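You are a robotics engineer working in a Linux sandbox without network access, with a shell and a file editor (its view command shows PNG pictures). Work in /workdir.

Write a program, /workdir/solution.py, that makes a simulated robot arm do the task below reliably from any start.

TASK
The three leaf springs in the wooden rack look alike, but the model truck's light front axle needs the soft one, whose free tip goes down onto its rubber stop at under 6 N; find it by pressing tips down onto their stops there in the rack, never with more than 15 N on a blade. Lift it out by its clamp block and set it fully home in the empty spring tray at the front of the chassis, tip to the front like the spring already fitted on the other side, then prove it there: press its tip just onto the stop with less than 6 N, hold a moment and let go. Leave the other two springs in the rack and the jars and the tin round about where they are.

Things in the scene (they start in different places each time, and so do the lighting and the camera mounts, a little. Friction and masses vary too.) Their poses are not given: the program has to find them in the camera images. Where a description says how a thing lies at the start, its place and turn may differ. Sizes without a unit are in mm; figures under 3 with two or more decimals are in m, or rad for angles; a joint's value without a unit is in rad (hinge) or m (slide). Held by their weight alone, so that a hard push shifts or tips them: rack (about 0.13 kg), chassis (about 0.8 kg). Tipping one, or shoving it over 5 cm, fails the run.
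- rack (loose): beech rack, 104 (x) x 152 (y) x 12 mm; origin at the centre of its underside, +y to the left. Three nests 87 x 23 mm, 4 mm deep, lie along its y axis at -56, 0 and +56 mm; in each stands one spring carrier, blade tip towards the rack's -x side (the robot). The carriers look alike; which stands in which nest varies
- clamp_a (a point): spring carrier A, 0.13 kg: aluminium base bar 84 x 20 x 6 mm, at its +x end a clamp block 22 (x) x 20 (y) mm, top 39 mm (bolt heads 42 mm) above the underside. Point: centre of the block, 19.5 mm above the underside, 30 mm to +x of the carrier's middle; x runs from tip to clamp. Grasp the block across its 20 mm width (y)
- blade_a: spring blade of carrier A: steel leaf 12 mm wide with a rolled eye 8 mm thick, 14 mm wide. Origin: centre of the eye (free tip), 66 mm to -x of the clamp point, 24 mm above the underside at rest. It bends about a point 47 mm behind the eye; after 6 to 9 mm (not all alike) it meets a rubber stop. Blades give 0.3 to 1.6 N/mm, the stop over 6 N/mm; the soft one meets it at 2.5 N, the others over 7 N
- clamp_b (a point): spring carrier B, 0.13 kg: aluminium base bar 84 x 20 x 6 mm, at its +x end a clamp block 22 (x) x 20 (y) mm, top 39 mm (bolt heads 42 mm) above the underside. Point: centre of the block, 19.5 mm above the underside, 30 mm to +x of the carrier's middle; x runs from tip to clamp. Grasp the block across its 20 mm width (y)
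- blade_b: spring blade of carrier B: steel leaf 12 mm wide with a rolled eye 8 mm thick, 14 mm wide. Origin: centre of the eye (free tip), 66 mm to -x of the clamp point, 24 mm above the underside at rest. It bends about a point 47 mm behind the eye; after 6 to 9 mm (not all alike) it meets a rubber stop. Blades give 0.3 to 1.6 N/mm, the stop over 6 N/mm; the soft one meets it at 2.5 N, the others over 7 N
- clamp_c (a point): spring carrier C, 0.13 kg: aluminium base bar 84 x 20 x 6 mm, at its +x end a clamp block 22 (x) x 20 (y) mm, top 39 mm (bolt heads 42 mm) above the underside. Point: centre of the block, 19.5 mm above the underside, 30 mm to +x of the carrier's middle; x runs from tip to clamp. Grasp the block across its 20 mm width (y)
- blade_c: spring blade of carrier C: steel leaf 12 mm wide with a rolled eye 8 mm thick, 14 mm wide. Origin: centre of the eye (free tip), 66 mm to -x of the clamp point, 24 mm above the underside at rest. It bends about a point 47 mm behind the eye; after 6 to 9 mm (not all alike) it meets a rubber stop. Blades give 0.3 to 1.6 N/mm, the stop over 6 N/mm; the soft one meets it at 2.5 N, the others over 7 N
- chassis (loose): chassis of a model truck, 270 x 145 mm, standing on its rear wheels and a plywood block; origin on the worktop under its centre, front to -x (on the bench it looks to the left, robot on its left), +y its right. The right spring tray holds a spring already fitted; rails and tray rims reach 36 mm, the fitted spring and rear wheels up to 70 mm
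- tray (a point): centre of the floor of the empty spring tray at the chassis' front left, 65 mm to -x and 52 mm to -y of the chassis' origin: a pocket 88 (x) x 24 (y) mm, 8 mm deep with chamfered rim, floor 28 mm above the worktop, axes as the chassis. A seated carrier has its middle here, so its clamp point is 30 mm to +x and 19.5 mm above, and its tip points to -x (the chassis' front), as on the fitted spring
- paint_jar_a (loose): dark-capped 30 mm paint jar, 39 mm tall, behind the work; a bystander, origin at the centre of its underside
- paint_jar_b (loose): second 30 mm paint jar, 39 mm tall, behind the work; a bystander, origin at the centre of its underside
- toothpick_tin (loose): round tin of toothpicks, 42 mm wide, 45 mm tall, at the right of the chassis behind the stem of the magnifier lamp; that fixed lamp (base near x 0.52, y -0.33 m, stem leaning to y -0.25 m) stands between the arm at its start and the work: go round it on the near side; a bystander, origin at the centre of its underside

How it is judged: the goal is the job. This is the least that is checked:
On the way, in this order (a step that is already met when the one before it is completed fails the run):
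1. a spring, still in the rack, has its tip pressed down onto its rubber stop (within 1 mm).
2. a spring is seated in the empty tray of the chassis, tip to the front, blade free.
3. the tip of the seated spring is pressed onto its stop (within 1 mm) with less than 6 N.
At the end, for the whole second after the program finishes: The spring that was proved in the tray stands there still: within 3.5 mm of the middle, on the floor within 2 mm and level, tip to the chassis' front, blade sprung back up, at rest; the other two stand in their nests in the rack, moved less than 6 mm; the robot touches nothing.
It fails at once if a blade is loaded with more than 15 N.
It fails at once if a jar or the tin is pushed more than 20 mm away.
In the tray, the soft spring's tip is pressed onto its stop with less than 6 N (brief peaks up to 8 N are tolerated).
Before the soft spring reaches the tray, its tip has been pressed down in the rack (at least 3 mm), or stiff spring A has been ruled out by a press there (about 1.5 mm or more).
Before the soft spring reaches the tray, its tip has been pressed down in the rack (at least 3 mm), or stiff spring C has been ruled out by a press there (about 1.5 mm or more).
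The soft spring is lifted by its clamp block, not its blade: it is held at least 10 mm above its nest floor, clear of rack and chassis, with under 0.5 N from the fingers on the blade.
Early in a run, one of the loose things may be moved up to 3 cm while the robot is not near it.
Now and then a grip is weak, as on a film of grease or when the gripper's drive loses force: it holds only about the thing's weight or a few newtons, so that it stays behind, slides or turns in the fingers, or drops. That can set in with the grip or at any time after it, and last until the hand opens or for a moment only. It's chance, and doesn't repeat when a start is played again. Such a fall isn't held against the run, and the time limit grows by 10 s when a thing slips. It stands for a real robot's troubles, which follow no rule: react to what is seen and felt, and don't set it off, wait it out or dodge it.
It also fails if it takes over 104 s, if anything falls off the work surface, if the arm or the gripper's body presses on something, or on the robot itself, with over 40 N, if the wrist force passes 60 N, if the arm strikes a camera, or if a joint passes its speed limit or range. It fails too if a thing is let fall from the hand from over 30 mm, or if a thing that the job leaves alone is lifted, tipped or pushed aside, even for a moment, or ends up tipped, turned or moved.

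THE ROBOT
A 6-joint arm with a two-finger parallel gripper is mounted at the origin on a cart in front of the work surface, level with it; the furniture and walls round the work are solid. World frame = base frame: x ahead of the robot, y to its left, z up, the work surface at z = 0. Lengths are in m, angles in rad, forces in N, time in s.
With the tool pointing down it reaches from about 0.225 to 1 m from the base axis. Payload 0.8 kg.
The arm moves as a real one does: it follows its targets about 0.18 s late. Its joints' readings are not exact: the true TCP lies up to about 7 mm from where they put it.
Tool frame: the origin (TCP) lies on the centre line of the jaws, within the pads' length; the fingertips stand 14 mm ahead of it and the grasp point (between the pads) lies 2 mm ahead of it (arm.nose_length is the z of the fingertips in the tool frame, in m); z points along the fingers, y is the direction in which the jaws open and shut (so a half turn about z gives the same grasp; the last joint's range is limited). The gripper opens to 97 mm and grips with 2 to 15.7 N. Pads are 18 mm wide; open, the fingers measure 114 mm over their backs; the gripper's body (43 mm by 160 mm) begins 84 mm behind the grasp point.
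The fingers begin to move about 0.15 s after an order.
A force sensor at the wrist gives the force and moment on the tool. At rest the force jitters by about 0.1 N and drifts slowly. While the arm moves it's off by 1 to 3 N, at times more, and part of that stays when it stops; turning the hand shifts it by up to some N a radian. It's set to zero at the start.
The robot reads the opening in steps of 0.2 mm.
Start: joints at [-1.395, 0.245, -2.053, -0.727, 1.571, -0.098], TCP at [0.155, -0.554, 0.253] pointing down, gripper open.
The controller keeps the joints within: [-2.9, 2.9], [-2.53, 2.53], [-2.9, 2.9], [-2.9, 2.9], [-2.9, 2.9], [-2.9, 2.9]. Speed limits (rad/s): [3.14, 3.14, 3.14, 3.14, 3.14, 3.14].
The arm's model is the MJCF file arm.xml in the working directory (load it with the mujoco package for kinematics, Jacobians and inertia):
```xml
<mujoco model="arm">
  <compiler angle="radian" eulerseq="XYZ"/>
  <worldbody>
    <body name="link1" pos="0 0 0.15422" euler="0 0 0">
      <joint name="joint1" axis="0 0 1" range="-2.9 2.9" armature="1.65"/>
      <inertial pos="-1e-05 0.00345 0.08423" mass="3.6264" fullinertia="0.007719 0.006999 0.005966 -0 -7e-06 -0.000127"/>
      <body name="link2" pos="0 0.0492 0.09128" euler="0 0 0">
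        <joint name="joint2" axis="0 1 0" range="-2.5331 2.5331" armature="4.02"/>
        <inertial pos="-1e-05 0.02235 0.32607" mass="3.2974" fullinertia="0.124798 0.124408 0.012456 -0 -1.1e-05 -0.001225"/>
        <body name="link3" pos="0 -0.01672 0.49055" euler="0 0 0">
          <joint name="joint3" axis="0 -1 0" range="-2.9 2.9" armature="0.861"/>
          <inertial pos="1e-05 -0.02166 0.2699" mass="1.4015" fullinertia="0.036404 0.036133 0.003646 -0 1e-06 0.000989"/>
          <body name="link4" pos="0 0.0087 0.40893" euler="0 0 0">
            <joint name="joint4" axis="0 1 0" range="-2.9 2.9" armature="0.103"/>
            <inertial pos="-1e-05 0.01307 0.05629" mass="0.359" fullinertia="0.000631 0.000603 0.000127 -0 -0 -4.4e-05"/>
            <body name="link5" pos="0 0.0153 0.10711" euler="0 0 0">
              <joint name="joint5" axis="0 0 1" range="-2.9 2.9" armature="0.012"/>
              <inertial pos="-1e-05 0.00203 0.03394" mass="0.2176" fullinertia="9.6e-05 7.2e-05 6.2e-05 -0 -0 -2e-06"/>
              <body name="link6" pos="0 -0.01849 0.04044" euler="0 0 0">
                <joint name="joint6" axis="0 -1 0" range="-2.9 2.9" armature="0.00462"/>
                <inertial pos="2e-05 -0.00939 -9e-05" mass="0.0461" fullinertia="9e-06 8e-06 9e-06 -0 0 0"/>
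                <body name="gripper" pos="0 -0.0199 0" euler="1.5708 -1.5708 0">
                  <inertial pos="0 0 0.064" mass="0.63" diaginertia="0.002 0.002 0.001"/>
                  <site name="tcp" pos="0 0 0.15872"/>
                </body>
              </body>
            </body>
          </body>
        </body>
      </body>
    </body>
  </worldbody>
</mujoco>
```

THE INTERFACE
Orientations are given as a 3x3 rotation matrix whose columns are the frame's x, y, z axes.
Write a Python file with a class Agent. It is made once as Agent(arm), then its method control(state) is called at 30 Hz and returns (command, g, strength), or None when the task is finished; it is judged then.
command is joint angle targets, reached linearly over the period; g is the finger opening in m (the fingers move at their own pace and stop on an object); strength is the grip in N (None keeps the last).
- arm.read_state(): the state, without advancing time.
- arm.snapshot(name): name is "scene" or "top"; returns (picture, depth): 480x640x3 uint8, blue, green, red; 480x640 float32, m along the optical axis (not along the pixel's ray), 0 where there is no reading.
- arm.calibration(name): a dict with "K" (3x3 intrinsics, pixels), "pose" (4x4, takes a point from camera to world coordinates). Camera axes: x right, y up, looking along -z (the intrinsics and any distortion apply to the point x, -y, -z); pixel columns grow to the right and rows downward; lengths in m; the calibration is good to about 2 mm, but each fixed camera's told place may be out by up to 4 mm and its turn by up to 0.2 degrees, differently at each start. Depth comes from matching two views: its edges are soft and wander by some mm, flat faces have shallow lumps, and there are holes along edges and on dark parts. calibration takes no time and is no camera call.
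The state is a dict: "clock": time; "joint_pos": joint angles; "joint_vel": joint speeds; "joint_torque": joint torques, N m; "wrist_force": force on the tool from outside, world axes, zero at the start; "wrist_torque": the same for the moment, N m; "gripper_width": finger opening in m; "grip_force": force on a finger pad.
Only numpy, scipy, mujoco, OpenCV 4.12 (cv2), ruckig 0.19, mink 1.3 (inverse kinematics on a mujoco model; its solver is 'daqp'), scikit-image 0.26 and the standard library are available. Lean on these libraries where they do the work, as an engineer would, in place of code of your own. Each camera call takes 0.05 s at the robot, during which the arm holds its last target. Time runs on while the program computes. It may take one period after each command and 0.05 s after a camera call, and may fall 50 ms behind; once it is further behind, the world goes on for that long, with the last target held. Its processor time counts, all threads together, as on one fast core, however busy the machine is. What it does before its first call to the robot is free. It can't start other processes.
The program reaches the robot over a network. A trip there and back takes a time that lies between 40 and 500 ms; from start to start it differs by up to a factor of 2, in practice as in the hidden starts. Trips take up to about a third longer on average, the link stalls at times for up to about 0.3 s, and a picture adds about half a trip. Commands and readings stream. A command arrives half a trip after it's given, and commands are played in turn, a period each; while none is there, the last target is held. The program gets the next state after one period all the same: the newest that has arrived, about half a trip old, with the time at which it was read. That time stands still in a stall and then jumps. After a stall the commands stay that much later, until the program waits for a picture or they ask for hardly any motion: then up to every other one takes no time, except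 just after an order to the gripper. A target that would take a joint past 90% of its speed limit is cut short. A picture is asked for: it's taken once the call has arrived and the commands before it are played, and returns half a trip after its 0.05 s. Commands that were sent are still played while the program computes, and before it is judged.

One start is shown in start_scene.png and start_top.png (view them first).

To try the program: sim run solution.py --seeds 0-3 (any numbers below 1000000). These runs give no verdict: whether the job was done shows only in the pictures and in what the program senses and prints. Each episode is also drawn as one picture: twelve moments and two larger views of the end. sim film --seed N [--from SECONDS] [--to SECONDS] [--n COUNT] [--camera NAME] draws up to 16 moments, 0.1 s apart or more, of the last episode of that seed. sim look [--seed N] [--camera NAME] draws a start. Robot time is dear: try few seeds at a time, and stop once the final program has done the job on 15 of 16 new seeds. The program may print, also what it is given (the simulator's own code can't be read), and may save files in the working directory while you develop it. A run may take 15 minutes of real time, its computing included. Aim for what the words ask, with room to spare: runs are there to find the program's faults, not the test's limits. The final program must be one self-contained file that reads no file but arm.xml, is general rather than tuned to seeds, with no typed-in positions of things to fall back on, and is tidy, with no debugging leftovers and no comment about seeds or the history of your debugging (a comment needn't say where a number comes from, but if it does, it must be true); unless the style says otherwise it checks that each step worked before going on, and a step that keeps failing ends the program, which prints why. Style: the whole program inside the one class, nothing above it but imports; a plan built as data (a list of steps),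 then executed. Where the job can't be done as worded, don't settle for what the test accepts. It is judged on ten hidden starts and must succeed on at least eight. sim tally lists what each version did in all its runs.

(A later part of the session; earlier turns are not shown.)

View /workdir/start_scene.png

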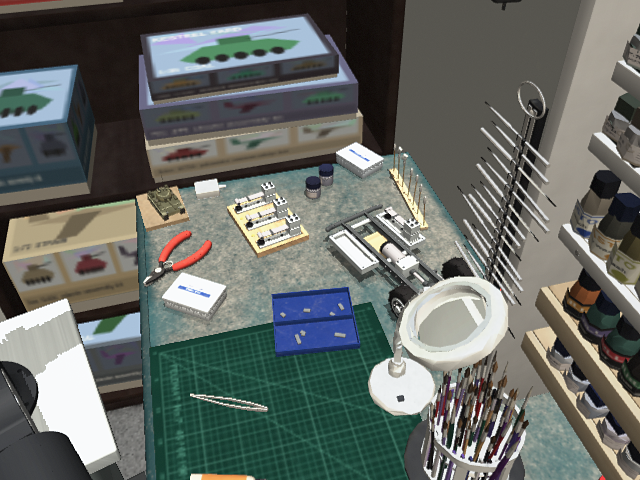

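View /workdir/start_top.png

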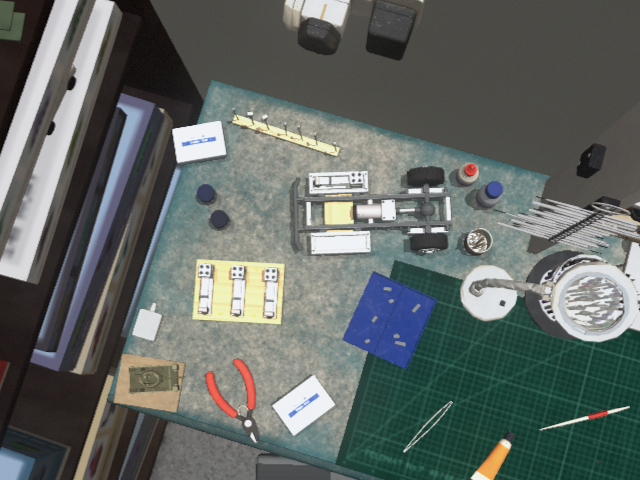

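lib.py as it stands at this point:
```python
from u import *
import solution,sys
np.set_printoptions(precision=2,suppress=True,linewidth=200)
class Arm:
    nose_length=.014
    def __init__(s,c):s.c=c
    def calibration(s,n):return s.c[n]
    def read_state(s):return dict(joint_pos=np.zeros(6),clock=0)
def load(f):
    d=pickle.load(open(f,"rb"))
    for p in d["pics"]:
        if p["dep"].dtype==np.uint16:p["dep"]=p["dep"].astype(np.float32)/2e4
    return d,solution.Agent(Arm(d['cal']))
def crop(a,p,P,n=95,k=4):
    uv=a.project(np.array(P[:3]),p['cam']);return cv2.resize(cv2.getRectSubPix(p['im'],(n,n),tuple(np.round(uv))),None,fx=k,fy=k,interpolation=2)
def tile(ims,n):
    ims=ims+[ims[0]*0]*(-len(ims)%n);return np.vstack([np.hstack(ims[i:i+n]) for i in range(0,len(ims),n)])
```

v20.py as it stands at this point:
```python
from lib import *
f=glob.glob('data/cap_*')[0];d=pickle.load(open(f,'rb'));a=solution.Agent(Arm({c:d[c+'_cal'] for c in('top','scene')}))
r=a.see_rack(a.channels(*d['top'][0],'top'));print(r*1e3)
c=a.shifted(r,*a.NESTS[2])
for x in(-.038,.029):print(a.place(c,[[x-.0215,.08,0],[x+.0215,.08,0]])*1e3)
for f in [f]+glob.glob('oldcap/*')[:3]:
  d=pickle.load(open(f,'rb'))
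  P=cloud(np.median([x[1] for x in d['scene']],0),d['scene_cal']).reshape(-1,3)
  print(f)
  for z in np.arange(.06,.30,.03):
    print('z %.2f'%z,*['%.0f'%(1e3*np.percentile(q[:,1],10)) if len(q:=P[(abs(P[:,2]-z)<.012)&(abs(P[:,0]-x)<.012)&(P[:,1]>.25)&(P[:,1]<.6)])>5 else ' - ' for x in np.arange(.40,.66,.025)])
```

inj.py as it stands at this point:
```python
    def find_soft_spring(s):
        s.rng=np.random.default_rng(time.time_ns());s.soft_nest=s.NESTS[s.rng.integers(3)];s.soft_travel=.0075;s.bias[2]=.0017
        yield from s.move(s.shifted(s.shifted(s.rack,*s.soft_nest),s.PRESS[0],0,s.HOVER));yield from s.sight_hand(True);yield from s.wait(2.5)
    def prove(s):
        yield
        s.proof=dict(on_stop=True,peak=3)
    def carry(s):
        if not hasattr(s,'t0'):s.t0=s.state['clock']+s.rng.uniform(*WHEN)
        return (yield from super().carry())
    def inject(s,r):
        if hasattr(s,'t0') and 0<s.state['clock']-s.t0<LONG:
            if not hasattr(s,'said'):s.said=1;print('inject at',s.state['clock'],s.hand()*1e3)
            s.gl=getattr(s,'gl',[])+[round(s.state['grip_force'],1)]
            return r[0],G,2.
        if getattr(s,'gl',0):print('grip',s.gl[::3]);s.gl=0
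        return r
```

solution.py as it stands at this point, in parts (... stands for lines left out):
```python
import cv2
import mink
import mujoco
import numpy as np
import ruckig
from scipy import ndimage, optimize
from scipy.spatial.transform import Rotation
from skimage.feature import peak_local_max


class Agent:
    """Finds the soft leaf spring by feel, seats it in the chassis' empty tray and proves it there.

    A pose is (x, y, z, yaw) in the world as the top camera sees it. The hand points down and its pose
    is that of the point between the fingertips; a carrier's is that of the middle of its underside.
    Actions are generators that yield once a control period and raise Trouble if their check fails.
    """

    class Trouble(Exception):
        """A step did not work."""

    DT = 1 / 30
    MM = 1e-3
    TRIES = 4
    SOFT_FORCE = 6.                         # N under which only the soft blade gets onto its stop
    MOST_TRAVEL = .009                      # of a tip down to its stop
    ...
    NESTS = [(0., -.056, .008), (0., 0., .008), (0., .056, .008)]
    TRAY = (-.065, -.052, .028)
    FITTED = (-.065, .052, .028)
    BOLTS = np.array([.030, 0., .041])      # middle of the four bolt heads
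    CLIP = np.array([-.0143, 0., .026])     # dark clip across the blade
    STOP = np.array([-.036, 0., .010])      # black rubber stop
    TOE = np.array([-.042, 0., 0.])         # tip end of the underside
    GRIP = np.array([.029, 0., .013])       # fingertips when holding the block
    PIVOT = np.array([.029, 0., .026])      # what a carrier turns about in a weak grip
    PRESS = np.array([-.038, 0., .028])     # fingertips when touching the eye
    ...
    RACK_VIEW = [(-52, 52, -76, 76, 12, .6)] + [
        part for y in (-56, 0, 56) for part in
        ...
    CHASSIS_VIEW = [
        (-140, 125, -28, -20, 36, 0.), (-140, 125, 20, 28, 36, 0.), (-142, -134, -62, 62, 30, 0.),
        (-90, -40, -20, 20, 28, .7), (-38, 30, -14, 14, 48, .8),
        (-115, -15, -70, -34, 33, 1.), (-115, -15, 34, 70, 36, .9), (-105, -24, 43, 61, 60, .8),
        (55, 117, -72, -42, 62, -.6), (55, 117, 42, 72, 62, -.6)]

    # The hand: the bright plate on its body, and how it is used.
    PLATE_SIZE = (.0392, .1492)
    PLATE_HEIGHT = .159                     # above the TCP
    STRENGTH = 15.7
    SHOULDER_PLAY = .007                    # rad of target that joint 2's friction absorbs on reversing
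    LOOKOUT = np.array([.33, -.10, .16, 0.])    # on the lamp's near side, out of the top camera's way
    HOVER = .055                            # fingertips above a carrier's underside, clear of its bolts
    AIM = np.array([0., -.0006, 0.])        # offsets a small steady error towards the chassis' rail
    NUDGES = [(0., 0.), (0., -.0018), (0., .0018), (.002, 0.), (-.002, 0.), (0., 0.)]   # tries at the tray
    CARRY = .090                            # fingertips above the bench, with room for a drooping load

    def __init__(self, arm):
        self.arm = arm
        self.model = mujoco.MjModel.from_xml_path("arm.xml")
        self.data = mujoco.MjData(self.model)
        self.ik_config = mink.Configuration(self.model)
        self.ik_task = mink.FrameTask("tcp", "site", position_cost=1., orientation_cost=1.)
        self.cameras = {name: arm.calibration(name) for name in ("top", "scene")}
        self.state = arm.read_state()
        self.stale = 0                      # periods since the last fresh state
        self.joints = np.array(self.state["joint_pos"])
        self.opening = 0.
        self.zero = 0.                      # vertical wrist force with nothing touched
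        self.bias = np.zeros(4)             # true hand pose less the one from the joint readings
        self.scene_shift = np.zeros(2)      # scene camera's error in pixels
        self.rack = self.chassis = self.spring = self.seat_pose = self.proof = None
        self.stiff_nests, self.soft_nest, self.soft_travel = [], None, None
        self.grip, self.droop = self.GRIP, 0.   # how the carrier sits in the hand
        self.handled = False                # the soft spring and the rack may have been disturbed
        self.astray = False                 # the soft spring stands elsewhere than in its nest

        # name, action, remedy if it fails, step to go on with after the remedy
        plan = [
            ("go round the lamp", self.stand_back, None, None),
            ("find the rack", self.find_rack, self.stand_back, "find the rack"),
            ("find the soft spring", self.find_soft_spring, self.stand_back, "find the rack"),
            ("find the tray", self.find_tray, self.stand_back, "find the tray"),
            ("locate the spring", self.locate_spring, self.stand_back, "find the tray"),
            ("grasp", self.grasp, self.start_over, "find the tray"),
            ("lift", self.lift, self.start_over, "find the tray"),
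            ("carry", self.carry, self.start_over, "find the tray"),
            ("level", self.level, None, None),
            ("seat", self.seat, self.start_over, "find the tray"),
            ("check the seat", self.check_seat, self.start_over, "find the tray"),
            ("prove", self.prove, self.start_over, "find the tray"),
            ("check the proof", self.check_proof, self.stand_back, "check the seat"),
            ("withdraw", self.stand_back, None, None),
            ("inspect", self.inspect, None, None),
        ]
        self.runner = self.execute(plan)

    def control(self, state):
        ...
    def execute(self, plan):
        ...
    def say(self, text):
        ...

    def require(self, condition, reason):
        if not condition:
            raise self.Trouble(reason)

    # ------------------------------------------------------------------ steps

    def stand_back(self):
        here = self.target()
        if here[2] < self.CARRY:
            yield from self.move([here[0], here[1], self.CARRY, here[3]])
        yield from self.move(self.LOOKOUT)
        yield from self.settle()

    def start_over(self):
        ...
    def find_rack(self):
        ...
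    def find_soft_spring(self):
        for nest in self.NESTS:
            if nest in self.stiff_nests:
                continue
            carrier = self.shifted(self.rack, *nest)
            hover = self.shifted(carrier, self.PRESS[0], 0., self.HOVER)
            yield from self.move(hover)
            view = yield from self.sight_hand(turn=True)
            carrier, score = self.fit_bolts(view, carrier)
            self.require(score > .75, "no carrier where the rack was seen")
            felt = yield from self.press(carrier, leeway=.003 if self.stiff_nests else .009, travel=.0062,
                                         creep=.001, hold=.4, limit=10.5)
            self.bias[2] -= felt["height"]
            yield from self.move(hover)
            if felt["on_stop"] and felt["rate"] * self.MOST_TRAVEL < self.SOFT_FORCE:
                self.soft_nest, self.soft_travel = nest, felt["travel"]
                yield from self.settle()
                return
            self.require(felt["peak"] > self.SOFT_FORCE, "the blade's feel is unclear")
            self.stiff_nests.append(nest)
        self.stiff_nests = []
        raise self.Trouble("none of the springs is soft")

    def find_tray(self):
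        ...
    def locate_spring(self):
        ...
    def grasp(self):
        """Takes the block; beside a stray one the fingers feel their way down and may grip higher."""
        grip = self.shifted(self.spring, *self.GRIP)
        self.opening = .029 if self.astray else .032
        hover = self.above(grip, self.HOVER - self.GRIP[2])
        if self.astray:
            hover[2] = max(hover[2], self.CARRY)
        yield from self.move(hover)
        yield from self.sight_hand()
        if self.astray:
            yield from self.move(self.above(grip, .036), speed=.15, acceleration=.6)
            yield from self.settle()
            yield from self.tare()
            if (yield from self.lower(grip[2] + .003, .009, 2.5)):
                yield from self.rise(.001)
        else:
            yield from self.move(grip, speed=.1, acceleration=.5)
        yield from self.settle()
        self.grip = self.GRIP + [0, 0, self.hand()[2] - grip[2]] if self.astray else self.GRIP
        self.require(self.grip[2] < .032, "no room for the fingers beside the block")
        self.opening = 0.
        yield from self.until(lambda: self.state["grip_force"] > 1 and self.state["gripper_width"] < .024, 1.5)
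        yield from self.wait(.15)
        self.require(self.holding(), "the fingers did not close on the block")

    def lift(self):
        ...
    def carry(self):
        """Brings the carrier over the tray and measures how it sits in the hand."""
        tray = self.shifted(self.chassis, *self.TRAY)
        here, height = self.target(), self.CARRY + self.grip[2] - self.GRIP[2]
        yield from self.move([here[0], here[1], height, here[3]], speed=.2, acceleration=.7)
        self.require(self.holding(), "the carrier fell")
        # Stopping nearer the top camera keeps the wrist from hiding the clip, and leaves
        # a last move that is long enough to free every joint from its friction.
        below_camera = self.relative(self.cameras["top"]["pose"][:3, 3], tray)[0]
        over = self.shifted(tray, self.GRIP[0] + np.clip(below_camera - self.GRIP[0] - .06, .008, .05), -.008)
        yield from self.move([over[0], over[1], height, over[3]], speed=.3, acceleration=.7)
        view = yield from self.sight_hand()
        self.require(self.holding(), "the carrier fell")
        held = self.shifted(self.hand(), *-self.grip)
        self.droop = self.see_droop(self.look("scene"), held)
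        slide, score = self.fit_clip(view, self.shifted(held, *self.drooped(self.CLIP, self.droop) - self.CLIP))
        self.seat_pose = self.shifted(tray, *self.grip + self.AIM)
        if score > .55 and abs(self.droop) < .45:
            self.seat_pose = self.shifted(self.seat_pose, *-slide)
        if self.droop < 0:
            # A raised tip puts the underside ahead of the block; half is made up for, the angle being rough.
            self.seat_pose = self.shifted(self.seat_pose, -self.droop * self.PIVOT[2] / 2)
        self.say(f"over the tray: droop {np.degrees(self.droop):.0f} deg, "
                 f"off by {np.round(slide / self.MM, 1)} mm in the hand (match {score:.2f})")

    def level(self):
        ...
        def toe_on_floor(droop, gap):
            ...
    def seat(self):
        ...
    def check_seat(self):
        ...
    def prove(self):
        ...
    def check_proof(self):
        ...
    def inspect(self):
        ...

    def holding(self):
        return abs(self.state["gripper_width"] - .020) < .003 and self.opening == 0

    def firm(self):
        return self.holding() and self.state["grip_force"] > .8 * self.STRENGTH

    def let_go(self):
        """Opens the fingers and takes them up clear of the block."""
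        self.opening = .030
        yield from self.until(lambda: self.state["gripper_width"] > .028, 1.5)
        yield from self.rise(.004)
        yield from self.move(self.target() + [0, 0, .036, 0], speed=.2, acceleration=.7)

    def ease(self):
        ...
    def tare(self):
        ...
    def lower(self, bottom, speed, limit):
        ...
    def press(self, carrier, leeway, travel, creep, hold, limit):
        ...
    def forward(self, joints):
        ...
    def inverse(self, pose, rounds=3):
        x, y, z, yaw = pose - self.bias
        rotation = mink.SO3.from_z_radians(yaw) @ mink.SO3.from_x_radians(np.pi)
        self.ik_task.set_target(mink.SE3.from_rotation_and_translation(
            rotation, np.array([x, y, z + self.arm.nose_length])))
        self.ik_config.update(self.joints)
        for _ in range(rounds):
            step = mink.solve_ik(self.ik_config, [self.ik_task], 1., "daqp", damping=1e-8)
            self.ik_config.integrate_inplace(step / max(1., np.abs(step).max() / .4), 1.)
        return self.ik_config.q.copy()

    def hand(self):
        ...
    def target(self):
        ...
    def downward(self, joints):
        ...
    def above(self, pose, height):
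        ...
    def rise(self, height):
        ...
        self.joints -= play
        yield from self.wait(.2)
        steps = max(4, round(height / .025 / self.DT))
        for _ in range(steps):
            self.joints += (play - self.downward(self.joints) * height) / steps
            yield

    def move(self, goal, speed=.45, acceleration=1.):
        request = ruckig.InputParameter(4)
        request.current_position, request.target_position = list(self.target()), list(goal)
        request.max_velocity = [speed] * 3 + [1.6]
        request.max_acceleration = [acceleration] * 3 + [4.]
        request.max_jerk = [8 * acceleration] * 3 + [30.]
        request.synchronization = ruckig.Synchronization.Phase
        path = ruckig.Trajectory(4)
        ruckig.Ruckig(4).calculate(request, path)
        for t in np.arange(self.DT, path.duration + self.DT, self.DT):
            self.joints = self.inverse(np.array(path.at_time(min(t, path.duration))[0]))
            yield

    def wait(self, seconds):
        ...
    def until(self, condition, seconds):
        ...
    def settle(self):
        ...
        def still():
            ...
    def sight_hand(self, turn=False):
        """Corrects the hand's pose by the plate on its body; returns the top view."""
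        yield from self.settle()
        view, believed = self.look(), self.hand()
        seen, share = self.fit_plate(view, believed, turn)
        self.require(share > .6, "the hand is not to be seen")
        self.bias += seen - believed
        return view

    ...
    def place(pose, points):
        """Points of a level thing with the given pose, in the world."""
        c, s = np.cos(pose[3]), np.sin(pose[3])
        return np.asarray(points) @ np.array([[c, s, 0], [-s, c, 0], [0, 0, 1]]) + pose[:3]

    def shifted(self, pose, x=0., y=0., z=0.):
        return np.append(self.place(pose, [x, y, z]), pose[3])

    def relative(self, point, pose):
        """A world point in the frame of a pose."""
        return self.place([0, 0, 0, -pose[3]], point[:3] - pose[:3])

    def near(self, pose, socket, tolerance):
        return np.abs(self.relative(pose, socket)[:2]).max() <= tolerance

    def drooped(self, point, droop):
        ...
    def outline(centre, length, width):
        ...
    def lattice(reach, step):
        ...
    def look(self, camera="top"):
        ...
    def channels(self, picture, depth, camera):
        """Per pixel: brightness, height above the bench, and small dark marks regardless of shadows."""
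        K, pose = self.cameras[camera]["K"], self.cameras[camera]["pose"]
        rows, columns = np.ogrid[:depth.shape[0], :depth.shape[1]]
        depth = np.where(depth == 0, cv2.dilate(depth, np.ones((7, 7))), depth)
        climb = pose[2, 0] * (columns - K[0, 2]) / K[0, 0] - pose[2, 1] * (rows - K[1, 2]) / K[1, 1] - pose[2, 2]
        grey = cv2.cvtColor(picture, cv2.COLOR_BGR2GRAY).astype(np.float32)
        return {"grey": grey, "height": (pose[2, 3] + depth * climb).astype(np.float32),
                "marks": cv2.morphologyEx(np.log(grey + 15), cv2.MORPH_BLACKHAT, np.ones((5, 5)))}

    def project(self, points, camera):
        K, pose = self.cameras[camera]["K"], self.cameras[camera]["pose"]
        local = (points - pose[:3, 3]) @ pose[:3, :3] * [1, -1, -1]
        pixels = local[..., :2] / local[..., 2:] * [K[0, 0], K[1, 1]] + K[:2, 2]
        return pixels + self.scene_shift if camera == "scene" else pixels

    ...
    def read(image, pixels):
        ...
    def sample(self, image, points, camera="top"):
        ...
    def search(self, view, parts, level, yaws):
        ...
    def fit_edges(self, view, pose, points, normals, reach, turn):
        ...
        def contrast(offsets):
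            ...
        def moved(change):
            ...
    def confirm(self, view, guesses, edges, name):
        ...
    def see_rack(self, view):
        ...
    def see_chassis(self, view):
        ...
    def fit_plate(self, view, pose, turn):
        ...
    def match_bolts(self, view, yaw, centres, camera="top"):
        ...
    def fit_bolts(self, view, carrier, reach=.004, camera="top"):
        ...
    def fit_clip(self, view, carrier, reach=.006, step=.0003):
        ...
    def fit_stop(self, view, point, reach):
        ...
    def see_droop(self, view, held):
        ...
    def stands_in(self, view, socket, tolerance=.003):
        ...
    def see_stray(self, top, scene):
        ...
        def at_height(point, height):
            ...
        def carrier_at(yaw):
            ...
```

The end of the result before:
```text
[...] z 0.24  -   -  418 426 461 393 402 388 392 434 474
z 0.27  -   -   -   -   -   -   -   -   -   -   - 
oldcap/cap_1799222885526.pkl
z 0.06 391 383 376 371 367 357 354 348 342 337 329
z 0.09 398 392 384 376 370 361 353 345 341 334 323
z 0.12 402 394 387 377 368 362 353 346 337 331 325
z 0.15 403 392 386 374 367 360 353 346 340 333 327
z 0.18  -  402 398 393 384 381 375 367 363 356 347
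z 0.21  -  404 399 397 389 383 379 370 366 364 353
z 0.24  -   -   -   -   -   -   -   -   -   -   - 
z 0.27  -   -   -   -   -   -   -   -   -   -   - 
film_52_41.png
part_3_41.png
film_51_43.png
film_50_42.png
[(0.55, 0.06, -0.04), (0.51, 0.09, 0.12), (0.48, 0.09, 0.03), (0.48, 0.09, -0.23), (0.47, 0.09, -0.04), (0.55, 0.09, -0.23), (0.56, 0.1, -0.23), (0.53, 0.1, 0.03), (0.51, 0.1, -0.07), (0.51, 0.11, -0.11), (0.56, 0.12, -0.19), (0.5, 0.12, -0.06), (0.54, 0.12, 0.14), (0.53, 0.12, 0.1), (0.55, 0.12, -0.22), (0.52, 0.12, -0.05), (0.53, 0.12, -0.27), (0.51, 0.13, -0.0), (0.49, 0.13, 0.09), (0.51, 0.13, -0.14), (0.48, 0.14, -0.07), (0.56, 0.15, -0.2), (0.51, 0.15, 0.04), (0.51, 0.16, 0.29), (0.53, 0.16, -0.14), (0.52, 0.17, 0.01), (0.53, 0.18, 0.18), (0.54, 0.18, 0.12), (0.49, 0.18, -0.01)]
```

```bash
cd /workdir; python - <<'E'
s=open('solution.py').read()
def R(a,b):
    global s
    assert s.count(a)==1,a
    s=s.replace(a,b)
R('''        self.opening = 0.
        self.zero''','''        self.opening = 0.
        self.lean = 0.                      # of the hand about its x axis, away from furniture
        self.obstacles = None               # points of the surroundings at the height of the hand's body
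        self.zero''')
R('''    STRENGTH = 15.7
''','''    BODY = np.array([.0215, .080, .096])    # half length, half width, underside above the fingertips
    STRENGTH = 15.7
''')
R('''            ("go round the lamp"''','''            ("see the surroundings", self.see_surroundings, None, None),
            ("go round the lamp"''')
R('''    def stand_back(self):''','''    def see_surroundings(self):
        yield
        points = self.look("scene")["points"].reshape(-1, 3)
        self.obstacles = points[(points[:, 2] > .11) & (points[:, 2] < .19)]

    def stand_back(self):''')
R("yield from self.move(self.LOOKOUT)","yield from self.move(self.LOOKOUT, lean=0.)")
R('''            yield from self.move(hover)
            view = yield from self.sight_hand(turn=True)''','''            yield from self.move(hover, lean=self.lean_at(hover))
            view = yield from self.sight_hand(turn=True)''')
R('''        self.opening = .029 if self.astray else .032
''','''        lean = self.lean_at(grip)
        grip = self.shifted(grip, y=-self.GRIP[2] * lean)   # a leaning hand rocks the carrier on its underside
        self.opening = (.029 if self.astray else .032) + self.extra_opening(lean)
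''')
R('''        yield from self.move(hover)
        yield from self.sight_hand()
        if self.astray''','''        yield from self.move(hover, lean=lean)
        yield from self.sight_hand()
        if self.astray''')
R("height, over[3]], speed=.3, acceleration=.7)","height, over[3]], speed=.3, acceleration=.7, lean=0.)")
R('''        self.opening = .030
        yield from self.until(lambda: self.state["gripper_width"] > .028, 1.5)''','''        self.opening = .030 + self.extra_opening(self.lean)
        yield from self.until(lambda: self.state["gripper_width"] > self.opening - .002, 1.5)''')
R('''    def let_go(self):''','''    def extra_opening(self, lean):
        return 2 * self.BOLTS[2] * abs(lean)

    def let_go(self):''')
R('''        x, y, z, yaw = pose - self.bias
        rotation = mink.SO3.from_z_radians(yaw) @ mink.SO3.from_x_radians(np.pi)
        self.ik_task.set_target(mink.SE3.from_rotation_and_translation(
            rotation, np.array([x, y, z + self.arm.nose_length])))
''','''        pose = pose - self.bias
        rotation = mink.SO3.from_z_radians(pose[3]) @ mink.SO3.from_x_radians(np.pi + self.lean)
        position = pose[:3] - self.arm.nose_length * rotation.as_matrix()[:, 2]
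        self.ik_task.set_target(mink.SE3.from_rotation_and_translation(rotation, position))
''')
a=s.index('    def move(self');b=s.index('    def wait(')
s=s[:a]+'''    def lean_at(self, pose):
        """The lean that keeps the hand's body 10 mm from the surroundings; upright where there is room."""
        x, y, _ = self.relative(self.obstacles, pose).T
        for side in (1, -1):
            gaps = np.sort(side * y[(np.abs(x) < self.BODY[0] + .005) & (side * y > 0)])
            lean = (self.BODY[1] + .010 - gaps[40]) / self.BODY[2] if len(gaps) > 40 else 0.
            if lean > 0:
                self.require(lean < .35, "no room for the hand beside the furniture")
                return side * min(lean, .25)
        return 0.

    def move(self, goal, speed=.45, acceleration=1., lean=None):
        """Straight to a pose; the lean is kept unless a new one is given."""
        request = ruckig.InputParameter(5)
        request.current_position = [*self.target(), self.lean]
        request.target_position = [*goal, self.lean if lean is None else lean]
        request.max_velocity = [speed] * 3 + [1.6, .6]
        request.max_acceleration = [acceleration] * 3 + [4., 2.]
        request.max_jerk = [8 * acceleration] * 3 + [30., 15.]
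        request.synchronization = ruckig.Synchronization.Phase
        path = ruckig.Trajectory(5)
        ruckig.Ruckig(5).calculate(request, path)
        for t in np.arange(self.DT, path.duration + self.DT, self.DT):
            *pose, self.lean = path.at_time(min(t, path.duration))[0]
            self.joints = self.inverse(np.array(pose))
            yield

'''+s[b:]
R('''        """Corrects the hand's pose by the plate on its body; returns the top view."""
        yield from self.settle()
        view, believed = self.look(), self.hand()
        seen, share = self.fit_plate(view, believed, turn)
        self.require(share > .6, "the hand is not to be seen")
        self.bias += seen - believed
''','''        """Corrects the hand's pose, if it is upright, by the plate on its body; returns the top view."""
        yield from self.settle()
        view, believed = self.look(), self.hand()
        if abs(self.lean) < 1e-3:
            seen, share = self.fit_plate(view, believed, turn)
            self.require(share > .6, "the hand is not to be seen")
            self.bias += seen - believed
''')
R('''    def relative(self, point, pose):
        """A world point in the frame of a pose."""
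        return self.place([0, 0, 0, -pose[3]], point[:3] - pose[:3])''','''    def relative(self, points, pose):
        """World points in the frame of a pose."""
        return self.place([0, 0, 0, -pose[3]], points[..., :3] - pose[:3])''')
a=s.index('        """Per pixel: brightness');b=s.index('    def project(')
s=s[:a]+'''        """Per pixel: brightness, world point and its height, and small dark marks regardless of shadows."""
        K, pose = self.cameras[camera]["K"], self.cameras[camera]["pose"]
        rows, columns = np.indices(depth.shape)
        depth = np.where(depth == 0, cv2.dilate(depth, np.ones((7, 7))), depth)
        rays = np.dstack([(columns - K[0, 2]) / K[0, 0], (K[1, 2] - rows) / K[1, 1], -np.ones(depth.shape)])
        points = (rays * depth[..., None]) @ pose[:3, :3].T + pose[:3, 3]
        grey = cv2.cvtColor(picture, cv2.COLOR_BGR2GRAY).astype(np.float32)
        return {"grey": grey, "points": points, "height": points[..., 2].astype(np.float32),
                "marks": cv2.morphologyEx(np.log(grey + 15), cv2.MORPH_BLACKHAT, np.ones((5, 5)))}

'''+s[b:]
R("The hand points down and its pose\n    is","The hand points down and its pose\n    is")
open('solution.py','w').write(s)
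E
cat > v21.py <<'E'
from lib import *
for f in glob.glob('data/cap_*')+glob.glob('oldcap/*'):
    d=pickle.load(open(f,'rb'));a=solution.Agent(Arm({c:d[c+'_cal'] for c in('top','scene')}));r=a.see_rack(a.channels(*d['top'][0],'top'))
    P=a.channels(*d['scene'][0],'scene')['points'].reshape(-1,3);a.obstacles=P[(P[:,2]>.11)&(P[:,2]<.19)]
    for rr in(r,np.array([.5757,.2019,0,-.011])):print(rr,[round(np.degrees(a.lean_at(a.shifted(a.shifted(rr,*n),x))),1) for n in a.NESTS for x in(-.038,.029)])
E
python v21.py | sed 's/np.float64//g'; sed 's/s.soft_nest=s.NESTS\[s.rng.integers(3)\]/s.soft_nest=s.NESTS[2]/; s/s.shifted(s.rack,\*s.soft_nest),s.PRESS/s.shifted(s.rack,*s.NESTS[1]),s.PRESS/' inj.py | head -6 > inj4.py; cat >> inj4.py <<'E'
E
mv data/run_* old/; cat solution.py dev_tail.py inj4.py > dev.py; sim run dev.py --seeds 41 | grep -v drawn;  sim run solution.py --seeds 41
```

```text
[ 0.58  0.2   0.   -0.01] [(0.0), (0.0), (0.0), (0.0), (0.0), (9.6)]
[ 0.58  0.2   0.   -0.01] [(0.0), (0.0), (0.0), (0.0), (0.0), (9.6)]
[ 0.48  0.14  0.   -0.07] [(0.0), (0.0), (0.0), (0.0), (0.0), (0.0)]
[ 0.58  0.2   0.   -0.01] [(0.0), (0.0), (0.0), (0.0), (0.0), (10.9)]
[ 0.5   0.18  0.   -0.14] [(0.0), (0.0), (0.0), (0.0), (0.0), (0.0)]
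[ 0.58  0.2   0.   -0.01] [(0.0), (0.0), (0.0), (0.0), (2.1), (14.0)]
[0.54 0.12 0.   0.14] [(0.0), (0.0), (0.0), (0.0), (0.0), (0.0)]
[ 0.58  0.2   0.   -0.01] [(0.0), (0.0), (0.0), (0.0), (0.0), (8.5)]
[ 0.56  0.09  0.   -0.18] [(0.0), (0.0), (0.0), (0.0), (0.0), (0.0)]
[ 0.58  0.2   0.   -0.01] [(0.0), (0.0), (0.0), (0.0), (0.0), (6.2)]
[ 0.5   0.12  0.   -0.06] [(0.0), (0.0), (0.0), (0.0), (0.0), (0.0)]
[ 0.58  0.2   0.   -0.01] [(0.0), (0.0), (0.0), (0.0), (0.0), (8.4)]
[ 0.53  0.12  0.   -0.27] [(0.0), (0.0), (0.0), (0.0), (0.0), (0.0)]
[ 0.58  0.2   0.   -0.01] [(0.0), (0.0), (0.0), (0.0), (1.9), (12.4)]
seed 41: ran (29.21 s, 0.6 s of it while the program computed)
  peaks (forces smoothed over 0.04 s; joint_speed as a share of its limit): {'wrist_N': 3.26, 'joint_speed': 0.68}
  printed:
     17.4 s  over the tray: droop -1 deg, off by [-1.8  0.9] mm in the hand (match 0.87)
     21.4 s  set down +0.2 mm from the floor's expected height
            stands_in [ 0.6 -0.2] 0.94 [ 0.2 -0.4] 0.88
     27.5 s  the soft spring stands 0.6 mm from the middle of its place
            stands_in [-0.4 -0.4] 0.93 [-0.6  0.3] 0.87
     27.5 s  a stiff spring stands 0.6 mm from the middle of its place
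            stands_in [-0.4 -0.4] 0.93 [-0.6 -0.3] 0.87
     27.5 s  a stiff spring stands 0.6 mm from the middle of its place
     27.5 s  done
    data/run_24914706.pkl
1 run
seed 41: ran (64.8 s, 0.47 s of it while the program computed)
  peaks (forces smoothed over 0.04 s; joint_speed as a share of its limit): {'wrist_N': 11.2, 'joint_speed': 0.68}
  printed:
     14.6 s  blade of 1.42 N/mm, on its stop after 6.9 mm and 9.7 N, held with 11.1 N
     25.2 s  blade of 0.91 N/mm, on its stop after 8.8 mm and 8.0 N, held with 9.5 N
     34.1 s  blade of 0.33 N/mm, on its stop after 7.5 mm and 2.4 N, held with 4.5 N
     44.4 s  over the tray: droop -1 deg, off by [-1.5  0.3] mm in the hand (match 0.85)
     48.5 s  set down -0.0 mm from the floor's expected height
     59.9 s  blade of 0.32 N/mm, on its stop after 7.5 mm and 2.4 N, held with 3.6 N
     63.2 s  the soft spring stands 1.2 mm from the middle of its place
     63.2 s  a stiff spring stands 0.8 mm from the middle of its place
     63.2 s  a stiff spring stands 1.4 mm from the middle of its place
     63.2 s  done
seed 41 drawn, picture: /workdir/pics/film_54_41.png
1 run
```

```bash
cd /workdir; awk 'length>120' solution.py; sed -n '48,64p;425,470p' solution.py; python - <<'E'
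import re
s=open('/workdir/solution.py').read()
print([n for n in set(re.findall(r'def (\w+)',s)+re.findall(r'^    ([A-Z_]+) =',s,re.M)) if len(re.findall(r'\b'+n+r'\b',s))<2])
E
md5sum solution.py; sim run solution.py --seeds 200-207 | grep -v drawn
```

```text
        (55, 117, -72, -42, 62, -.6), (55, 117, 42, 72, 62, -.6)]

    # The hand: the bright plate on its body, and how it is used.
    PLATE_SIZE = (.0392, .1492)
    PLATE_HEIGHT = .159                     # above the TCP
    BODY = np.array([.0215, .080, .096])    # half length, half width, underside above the fingertips
    STRENGTH = 15.7
    SHOULDER_PLAY = .007                    # rad of target that joint 2's friction absorbs on reversing
    LOOKOUT = np.array([.33, -.10, .16, 0.])    # on the lamp's near side, out of the top camera's way
    HOVER = .055                            # fingertips above a carrier's underside, clear of its bolts
    AIM = np.array([0., -.0006, 0.])        # offsets a small steady error towards the chassis' rail
    NUDGES = [(0., 0.), (0., -.0018), (0., .0018), (.002, 0.), (-.002, 0.), (0., 0.)]   # tries at the tray
    CARRY = .090                            # fingertips above the bench, with room for a drooping load

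    def __init__(self, arm):
        self.arm = arm
        self.model = mujoco.MjModel.from_xml_path("arm.xml")
        peak = load
        for _ in range(0 if fault else round(hold / self.DT)):
            yield
            peak = max(peak, 2 * self.state["grip_force"])
            if peak > limit + .8:
                break
        yield from self.rise(.012)
        self.require(not fault, fault)
        felt = {"height": contact - eye[2], "travel": contact - height, "rate": rate, "on_stop": on_stop, "peak": peak}
        self.say(f"blade of {rate * self.MM:.2f} N/mm, {'on' if on_stop else 'short of'} its stop after "
                 f"{felt['travel'] / self.MM:.1f} mm and {rate * felt['travel']:.1f} N, held with {peak:.1f} N")
        return felt

    # ------------------------------------------------------------------ motion

    def forward(self, joints):
        self.data.qpos[:] = joints
        mujoco.mj_kinematics(self.model, self.data)
        axes = self.data.site("tcp").xmat.reshape(3, 3)
        position = self.data.site("tcp").xpos + self.arm.nose_length * axes[:, 2]
        return np.append(position, np.arctan2(axes[1, 0], axes[0, 0])) + self.bias

    def inverse(self, pose, rounds=3):
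        pose = pose - self.bias
        rotation = mink.SO3.from_z_radians(pose[3]) @ mink.SO3.from_x_radians(np.pi + self.lean)
        position = pose[:3] - self.arm.nose_length * rotation.as_matrix()[:, 2]
        self.ik_task.set_target(mink.SE3.from_rotation_and_translation(rotation, position))
        self.ik_config.update(self.joints)
        for _ in range(rounds):
            step = mink.solve_ik(self.ik_config, [self.ik_task], 1., "daqp", damping=1e-8)
            self.ik_config.integrate_inplace(step / max(1., np.abs(step).max() / .4), 1.)
        return self.ik_config.q.copy()

    def hand(self):
        return self.forward(self.state["joint_pos"])

    def target(self):
        return self.forward(self.joints)

    def downward(self, joints):
        """Joint change per metre of descent on joints 2 and 4 alone, since the others would stick and jump."""
        change = np.array([0., 1., 0., -1., 0., 0.]) * 1e-3
        return change / (self.forward(joints) - self.forward(joints + change))[2]

    def above(self, pose, height):
        """The pose from which such a descent of `height` ends at `pose`."""
['__init__']
88ed74f807194d7318452f050d9eee66  solution.py
seed 200: ran (65.98 s, 0.41 s of it while the program computed)
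  peaks (forces smoothed over 0.04 s; joint_speed as a share of its limit): {'wrist_N': 11.4, 'joint_speed': 0.73}
  printed:
     15.4 s  blade of 0.92 N/mm, on its stop after 8.7 mm and 8.0 N, held with 10.1 N
     25.0 s  blade of 1.42 N/mm, on its stop after 6.8 mm and 9.7 N, held with 11.2 N
     34.1 s  blade of 0.32 N/mm, on its stop after 7.5 mm and 2.4 N, held with 4.7 N
     44.9 s  over the tray: droop -2 deg, off by [-1.5  0.9] mm in the hand (match 0.85)
     49.3 s  set down -0.4 mm from the floor's expected height
     61.0 s  blade of 0.32 N/mm, on its stop after 7.5 mm and 2.4 N, held with 3.5 N
     64.4 s  the soft spring stands 0.6 mm from the middle of its place
     64.4 s  a stiff spring stands 1.3 mm from the middle of its place
     64.4 s  a stiff spring stands 0.8 mm from the middle of its place
     64.4 s  done
seed 201: ran (43.54 s, 0.49 s of it while the program computed)
  peaks (forces smoothed over 0.04 s; joint_speed as a share of its limit): {'wrist_N': 5.75, 'joint_speed': 0.68}
  printed:
     13.4 s  blade of 0.32 N/mm, on its stop after 7.5 mm and 2.4 N, held with 4.1 N
     23.6 s  over the tray: droop -2 deg, off by [-2.1  1.8] mm in the hand (match 0.82)
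     27.9 s  set down -0.5 mm from the floor's expected height
     38.9 s  blade of 0.32 N/mm, on its stop after 7.5 mm and 2.4 N, held with 3.5 N
     42.0 s  the soft spring stands 1.0 mm from the middle of its place
     42.0 s  a stiff spring stands 0.6 mm from the middle of its place
     42.0 s  a stiff spring stands 0.2 mm from the middle of its place
     42.0 s  done
seed 202: ran (63.48 s, 0.48 s of it while the program computed)
  peaks (forces smoothed over 0.04 s; joint_speed as a share of its limit): {'wrist_N': 10.95, 'joint_speed': 0.74}
  printed:
     14.9 s  blade of 0.91 N/mm, on its stop after 8.7 mm and 8.0 N, held with 9.6 N
     24.5 s  blade of 1.42 N/mm, on its stop after 6.9 mm and 9.7 N, held with 10.8 N
     33.5 s  blade of 0.33 N/mm, on its stop after 7.4 mm and 2.4 N, held with 4.4 N
     43.4 s  over the tray: droop -1 deg, off by [-2.7  1.2] mm in the hand (match 0.86)
     47.6 s  set down -0.4 mm from the floor's expected height
     58.7 s  blade of 0.33 N/mm, on its stop after 7.5 mm and 2.4 N, held with 3.4 N
     61.9 s  the soft spring stands 1.3 mm from the middle of its place
     61.9 s  a stiff spring stands 1.0 mm from the middle of its place
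     61.9 s  a stiff spring stands 1.3 mm from the middle of its place
     61.9 s  done
seed 203: ran (64.62 s, 0.47 s of it while the program computed)
  peaks (forces smoothed over 0.04 s; joint_speed as a share of its limit): {'wrist_N': 11.43, 'joint_speed': 0.78}
  printed:
     13.6 s  blade of 1.42 N/mm, on its stop after 6.8 mm and 9.7 N, held with 11.3 N
     24.4 s  blade of 0.91 N/mm, on its stop after 8.7 mm and 8.0 N, held with 10.0 N
     33.2 s  blade of 0.32 N/mm, on its stop after 7.5 mm and 2.4 N, held with 4.5 N
     43.9 s  over the tray: droop -2 deg, off by [-2.4  0.6] mm in the hand (match 0.87)
     48.4 s  set down -0.5 mm from the floor's expected height
     59.9 s  blade of 0.32 N/mm, on its stop after 7.6 mm and 2.4 N, held with 3.5 N
     63.0 s  the soft spring stands 0.8 mm from the middle of its place
     63.0 s  a stiff spring stands 1.0 mm from the middle of its place
     63.0 s  a stiff spring stands 1.0 mm from the middle of its place
     63.0 s  done
seed 204: ran (42.96 s, 0.47 s of it while the program computed)
  peaks (forces smoothed over 0.04 s; joint_speed as a share of its limit): {'wrist_N': 5.51, 'joint_speed': 0.69}
  printed:
     13.2 s  blade of 0.33 N/mm, on its stop after 7.4 mm and 2.5 N, held with 4.3 N
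     22.9 s  over the tray: droop -2 deg, off by [-2.7  0.9] mm in the hand (match 0.89)
     27.3 s  set down -0.4 mm from the floor's expected height
     38.3 s  blade of 0.32 N/mm, on its stop after 7.6 mm and 2.4 N, held with 3.4 N
     41.4 s  the soft spring stands 1.6 mm from the middle of its place
     41.4 s  a stiff spring stands 0.9 mm from the middle of its place
     41.4 s  a stiff spring stands 1.0 mm from the middle of its place
     41.4 s  done
seed 205: ran (46.4 s, 0.48 s of it while the program computed)
  peaks (forces smoothed over 0.04 s; joint_speed as a share of its limit): {'wrist_N': 5.44, 'joint_speed': 0.73}
  printed:
     13.8 s  blade of 0.32 N/mm, on its stop after 7.5 mm and 2.4 N, held with 4.6 N
     25.3 s  over the tray: droop -5 deg, off by [-2.4  0.3] mm in the hand (match 0.87)
     29.9 s  set down -1.0 mm from the floor's expected height
     41.5 s  blade of 0.32 N/mm, on its stop after 7.5 mm and 2.4 N, held with 3.5 N
     44.8 s  the soft spring stands 2.2 mm from the middle of its place
     44.8 s  a stiff spring stands 0.7 mm from the middle of its place
     44.8 s  a stiff spring stands 0.6 mm from the middle of its place
     44.8 s  done
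seed 206: ran (67.65 s, 0.68 s of it while the program computed)
  peaks (forces smoothed over 0.04 s; joint_speed as a share of its limit): {'wrist_N': 13.2, 'joint_speed': 0.67}
  printed:
     15.3 s  blade of 0.92 N/mm, on its stop after 8.7 mm and 8.0 N, held with 10.0 N
     24.3 s  blade of 0.32 N/mm, on its stop after 7.5 mm and 2.4 N, held with 4.7 N
     30.9 s  'lift' failed: the grip is weak
     46.9 s  over the tray: droop -1 deg, off by [-0.9  0.9] mm in the hand (match 0.88)
     51.2 s  set down -0.5 mm from the floor's expected height
     62.8 s  blade of 0.32 N/mm, on its stop after 7.5 mm and 2.4 N, held with 3.6 N
     66.1 s  the soft spring stands 0.6 mm from the middle of its place
     66.1 s  a stiff spring stands 0.8 mm from the middle of its place
     66.1 s  a stiff spring stands 0.6 mm from the middle of its place
     66.1 s  done
seed 207: ran (45.75 s, 0.49 s of it while the program computed)
  peaks (forces smoothed over 0.04 s; joint_speed as a share of its limit): {'wrist_N': 5.51, 'joint_speed': 0.71}
  printed:
     13.7 s  blade of 0.32 N/mm, on its stop after 7.5 mm and 2.4 N, held with 4.9 N
     24.9 s  over the tray: droop -0 deg, off by [-1.8  1.2] mm in the hand (match 0.89)
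     29.2 s  set down -0.5 mm from the floor's expected height
     40.8 s  blade of 0.32 N/mm, on its stop after 7.5 mm and 2.4 N, held with 3.7 N
     44.2 s  the soft spring stands 1.5 mm from the middle of its place
     44.2 s  a stiff spring stands 1.0 mm from the middle of its place
     44.2 s  a stiff spring stands 0.4 mm from the middle of its place
     44.2 s  done
8 run
```

```bash
cd /workdir; sim run solution.py --seeds 208-215; sim tally | tail -25
```

```text
seed 208: ran (56.2 s, 0.53 s of it while the program computed)
  peaks (forces smoothed over 0.04 s; joint_speed as a share of its limit): {'wrist_N': 11.43, 'joint_speed': 0.66}
  printed:
     14.1 s  blade of 1.42 N/mm, on its stop after 6.8 mm and 9.7 N, held with 11.2 N
     23.8 s  blade of 0.32 N/mm, on its stop after 7.5 mm and 2.4 N, held with 5.2 N
     35.0 s  over the tray: droop 6 deg, off by [-2.1  0.6] mm in the hand (match 0.80)
     39.6 s  set down +1.5 mm from the floor's expected height
     51.2 s  blade of 0.32 N/mm, on its stop after 7.5 mm and 2.4 N, held with 3.7 N
     54.6 s  the soft spring stands 0.6 mm from the middle of its place
     54.6 s  a stiff spring stands 0.9 mm from the middle of its place
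     54.6 s  a stiff spring stands 0.8 mm from the middle of its place
     54.6 s  done
seed 209: ran (54.57 s, 0.5 s of it while the program computed)
  peaks (forces smoothed over 0.04 s; joint_speed as a share of its limit): {'wrist_N': 9.69, 'joint_speed': 0.71}
  printed:
     15.4 s  blade of 0.91 N/mm, on its stop after 8.8 mm and 8.0 N, held with 9.6 N
     24.4 s  blade of 0.32 N/mm, on its stop after 7.5 mm and 2.4 N, held with 4.2 N
     34.4 s  over the tray: droop -0 deg, off by [-1.2  1.2] mm in the hand (match 0.88)
     38.5 s  set down -0.3 mm from the floor's expected height
     49.8 s  blade of 0.32 N/mm, on its stop after 7.5 mm and 2.4 N, held with 3.4 N
     53.0 s  the soft spring stands 0.4 mm from the middle of its place
     53.0 s  a stiff spring stands 1.8 mm from the middle of its place
     53.0 s  a stiff spring stands 1.0 mm from the middle of its place
     53.0 s  done
seed 210: ran (53.03 s, 0.5 s of it while the program computed)
  peaks (forces smoothed over 0.04 s; joint_speed as a share of its limit): {'wrist_N': 12.0, 'joint_speed': 0.69}
  printed:
     14.0 s  blade of 1.43 N/mm, on its stop after 6.8 mm and 9.7 N, held with 11.4 N
     22.6 s  blade of 0.32 N/mm, on its stop after 7.5 mm and 2.4 N, held with 4.7 N
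     33.0 s  over the tray: droop -2 deg, off by [-0.9  0.3] mm in the hand (match 0.85)
     37.4 s  set down -0.4 mm from the floor's expected height
     48.3 s  blade of 0.33 N/mm, on its stop after 7.5 mm and 2.4 N, held with 3.5 N
     51.4 s  the soft spring stands 1.7 mm from the middle of its place
     51.4 s  a stiff spring stands 1.3 mm from the middle of its place
     51.4 s  a stiff spring stands 0.4 mm from the middle of its place
     51.4 s  done
seed 211: ran (45.64 s, 0.5 s of it while the program computed)
  peaks (forces smoothed over 0.04 s; joint_speed as a share of its limit): {'wrist_N': 5.69, 'joint_speed': 0.71}
  printed:
     14.0 s  blade of 0.32 N/mm, on its stop after 7.5 mm and 2.4 N, held with 5.0 N
     24.9 s  over the tray: droop -2 deg, off by [-1.5  0.6] mm in the hand (match 0.88)
     29.4 s  set down -0.6 mm from the floor's expected height
     40.7 s  blade of 0.32 N/mm, on its stop after 7.5 mm and 2.4 N, held with 3.5 N
     44.0 s  the soft spring stands 1.1 mm from the middle of its place
     44.0 s  a stiff spring stands 1.1 mm from the middle of its place
     44.0 s  a stiff spring stands 1.1 mm from the middle of its place
     44.0 s  done
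seed 212: ran (45.76 s, 0.43 s of it while the program computed)
  peaks (forces smoothed over 0.04 s; joint_speed as a share of its limit): {'wrist_N': 5.53, 'joint_speed': 0.73}
  printed:
     13.5 s  blade of 0.32 N/mm, on its stop after 7.4 mm and 2.4 N, held with 4.9 N
     24.9 s  over the tray: droop -2 deg, off by [-2.7  0.9] mm in the hand (match 0.84)
     29.3 s  set down -0.8 mm from the floor's expected height
     40.9 s  blade of 0.32 N/mm, on its stop after 7.5 mm and 2.4 N, held with 3.6 N
     44.1 s  the soft spring stands 1.2 mm from the middle of its place
     44.1 s  a stiff spring stands 0.7 mm from the middle of its place
     44.1 s  a stiff spring stands 0.7 mm from the middle of its place
     44.1 s  done
seed 213: ran (66.13 s, 0.47 s of it while the program computed)
  peaks (forces smoothed over 0.04 s; joint_speed as a share of its limit): {'wrist_N': 11.59, 'joint_speed': 0.68}
  printed:
     13.9 s  blade of 1.43 N/mm, on its stop after 6.8 mm and 9.7 N, held with 11.5 N
     24.9 s  blade of 0.92 N/mm, on its stop after 8.7 mm and 8.0 N, held with 10.2 N
     33.9 s  blade of 0.32 N/mm, on its stop after 7.5 mm and 2.4 N, held with 5.3 N
     45.5 s  over the tray: droop -2 deg, off by [-2.4  0.6] mm in the hand (match 0.89)
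     49.9 s  set down -0.4 mm from the floor's expected height
     61.2 s  blade of 0.32 N/mm, on its stop after 7.5 mm and 2.4 N, held with 3.7 N
     64.5 s  the soft spring stands 0.6 mm from the middle of its place
     64.5 s  a stiff spring stands 0.8 mm from the middle of its place
     64.5 s  a stiff spring stands 1.2 mm from the middle of its place
     64.5 s  done
seed 214: ran (45.28 s, 0.47 s of it while the program computed)
  peaks (forces smoothed over 0.04 s; joint_speed as a share of its limit): {'wrist_N': 7.49, 'joint_speed': 0.67}
  printed:
     13.8 s  blade of 0.32 N/mm, on its stop after 7.5 mm and 2.4 N, held with 4.4 N
     24.6 s  over the tray: droop -1 deg, off by [-1.2  1.5] mm in the hand (match 0.78)
     28.9 s  set down -0.3 mm from the floor's expected height
     40.4 s  blade of 0.32 N/mm, on its stop after 7.5 mm and 2.4 N, held with 3.5 N
     43.7 s  the soft spring stands 0.4 mm from the middle of its place
     43.7 s  a stiff spring stands 0.3 mm from the middle of its place
     43.7 s  a stiff spring stands 0.4 mm from the middle of its place
     43.7 s  done
seed 215: ran (63.79 s, 0.71 s of it while the program computed)
  peaks (forces smoothed over 0.04 s; joint_speed as a share of its limit): {'wrist_N': 11.52, 'joint_speed': 0.7}
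  printed:
     13.5 s  blade of 1.42 N/mm, on its stop after 6.9 mm and 9.7 N, held with 11.3 N
     22.3 s  blade of 0.32 N/mm, on its stop after 7.5 mm and 2.4 N, held with 4.4 N
     28.6 s  'lift' failed: the carrier slipped in the fingers
     43.4 s  over the tray: droop -1 deg, off by [-0.3 -1.5] mm in the hand (match 0.60)
     48.0 s  set down -1.4 mm from the floor's expected height
     59.1 s  blade of 0.32 N/mm, on its stop after 7.5 mm and 2.4 N, held with 3.5 N
     62.2 s  the soft spring stands 0.8 mm from the middle of its place
     62.2 s  a stiff spring stands 0.7 mm from the middle of its place
     62.2 s  a stiff spring stands 0.6 mm from the middle of its place
     62.2 s  done
seed 208 drawn, picture: /workdir/pics/film_70_208.png
seed 209 drawn, picture: /workdir/pics/film_70_209.png
seed 210 drawn, picture: /workdir/pics/film_70_210.png
seed 211 drawn, picture: /workdir/pics/film_70_211.png
seed 212 drawn, picture: /workdir/pics/film_70_212.png
seed 213 drawn, picture: /workdir/pics/film_70_213.png
seed 214 drawn, picture: /workdir/pics/film_70_214.png
seed 215 drawn, picture: /workdir/pics/film_70_215.png
8 run
versions 1-5: 19 runs
version 6, dev.py: 8 runs, on seeds 10-17; peak wrist force 21 N, highest fall 0 mm, largest shift of a thing to be left alone 3 mm
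version 7, dev.py: 4 runs, on seeds 20-23; peak wrist force 8 N, highest fall 0 mm, largest shift of a thing to be left alone 1 mm
version 8, dev.py: 6 runs, on seeds 24-29; peak wrist force 37 N, highest fall 53 mm, largest shift of a thing to be left alone 5 mm
version 9, dev.py: 4 runs, on seeds 30-33; peak wrist force 9 N, highest fall 0 mm, largest shift of a thing to be left alone 0 mm
version 10, solution.py: 6 runs, on seeds 100-105; peak wrist force 11 N, highest fall 1 mm, largest shift of a thing to be left alone 2 mm
version 11, dev.py: 1 runs, on seeds 105; peak wrist force 11 N, highest fall 0 mm, largest shift of a thing to be left alone 0 mm
version 12, dev40.py: 1 runs, on seeds 40; peak wrist force 7 N, highest fall 0 mm, largest shift of a thing to be left alone 0 mm
version 13, dev41.py: 1 runs, on seeds 41; peak wrist force 44 N, highest fall 0 mm, largest shift of a thing to be left alone 0 mm
version 14, dev42.py: 1 runs, on seeds 42; peak wrist force 6 N, highest fall 0 mm, largest shift of a thing to be left alone 0 mm
version 15, dev43.py: 1 runs, on seeds 43; peak wrist force 10 N, highest fall 0 mm, largest shift of a thing to be left alone 5 mm
version 16, dev.py: 1 runs, on seeds 41; peak wrist force 3 N, highest fall 0 mm, largest shift of a thing to be left alone 0 mm
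version 17, solution.py as it stands: 17 runs, on seeds 41,200-215; peak wrist force 13 N, highest fall 0 mm, largest shift of a thing to be left alone 4 mm
```

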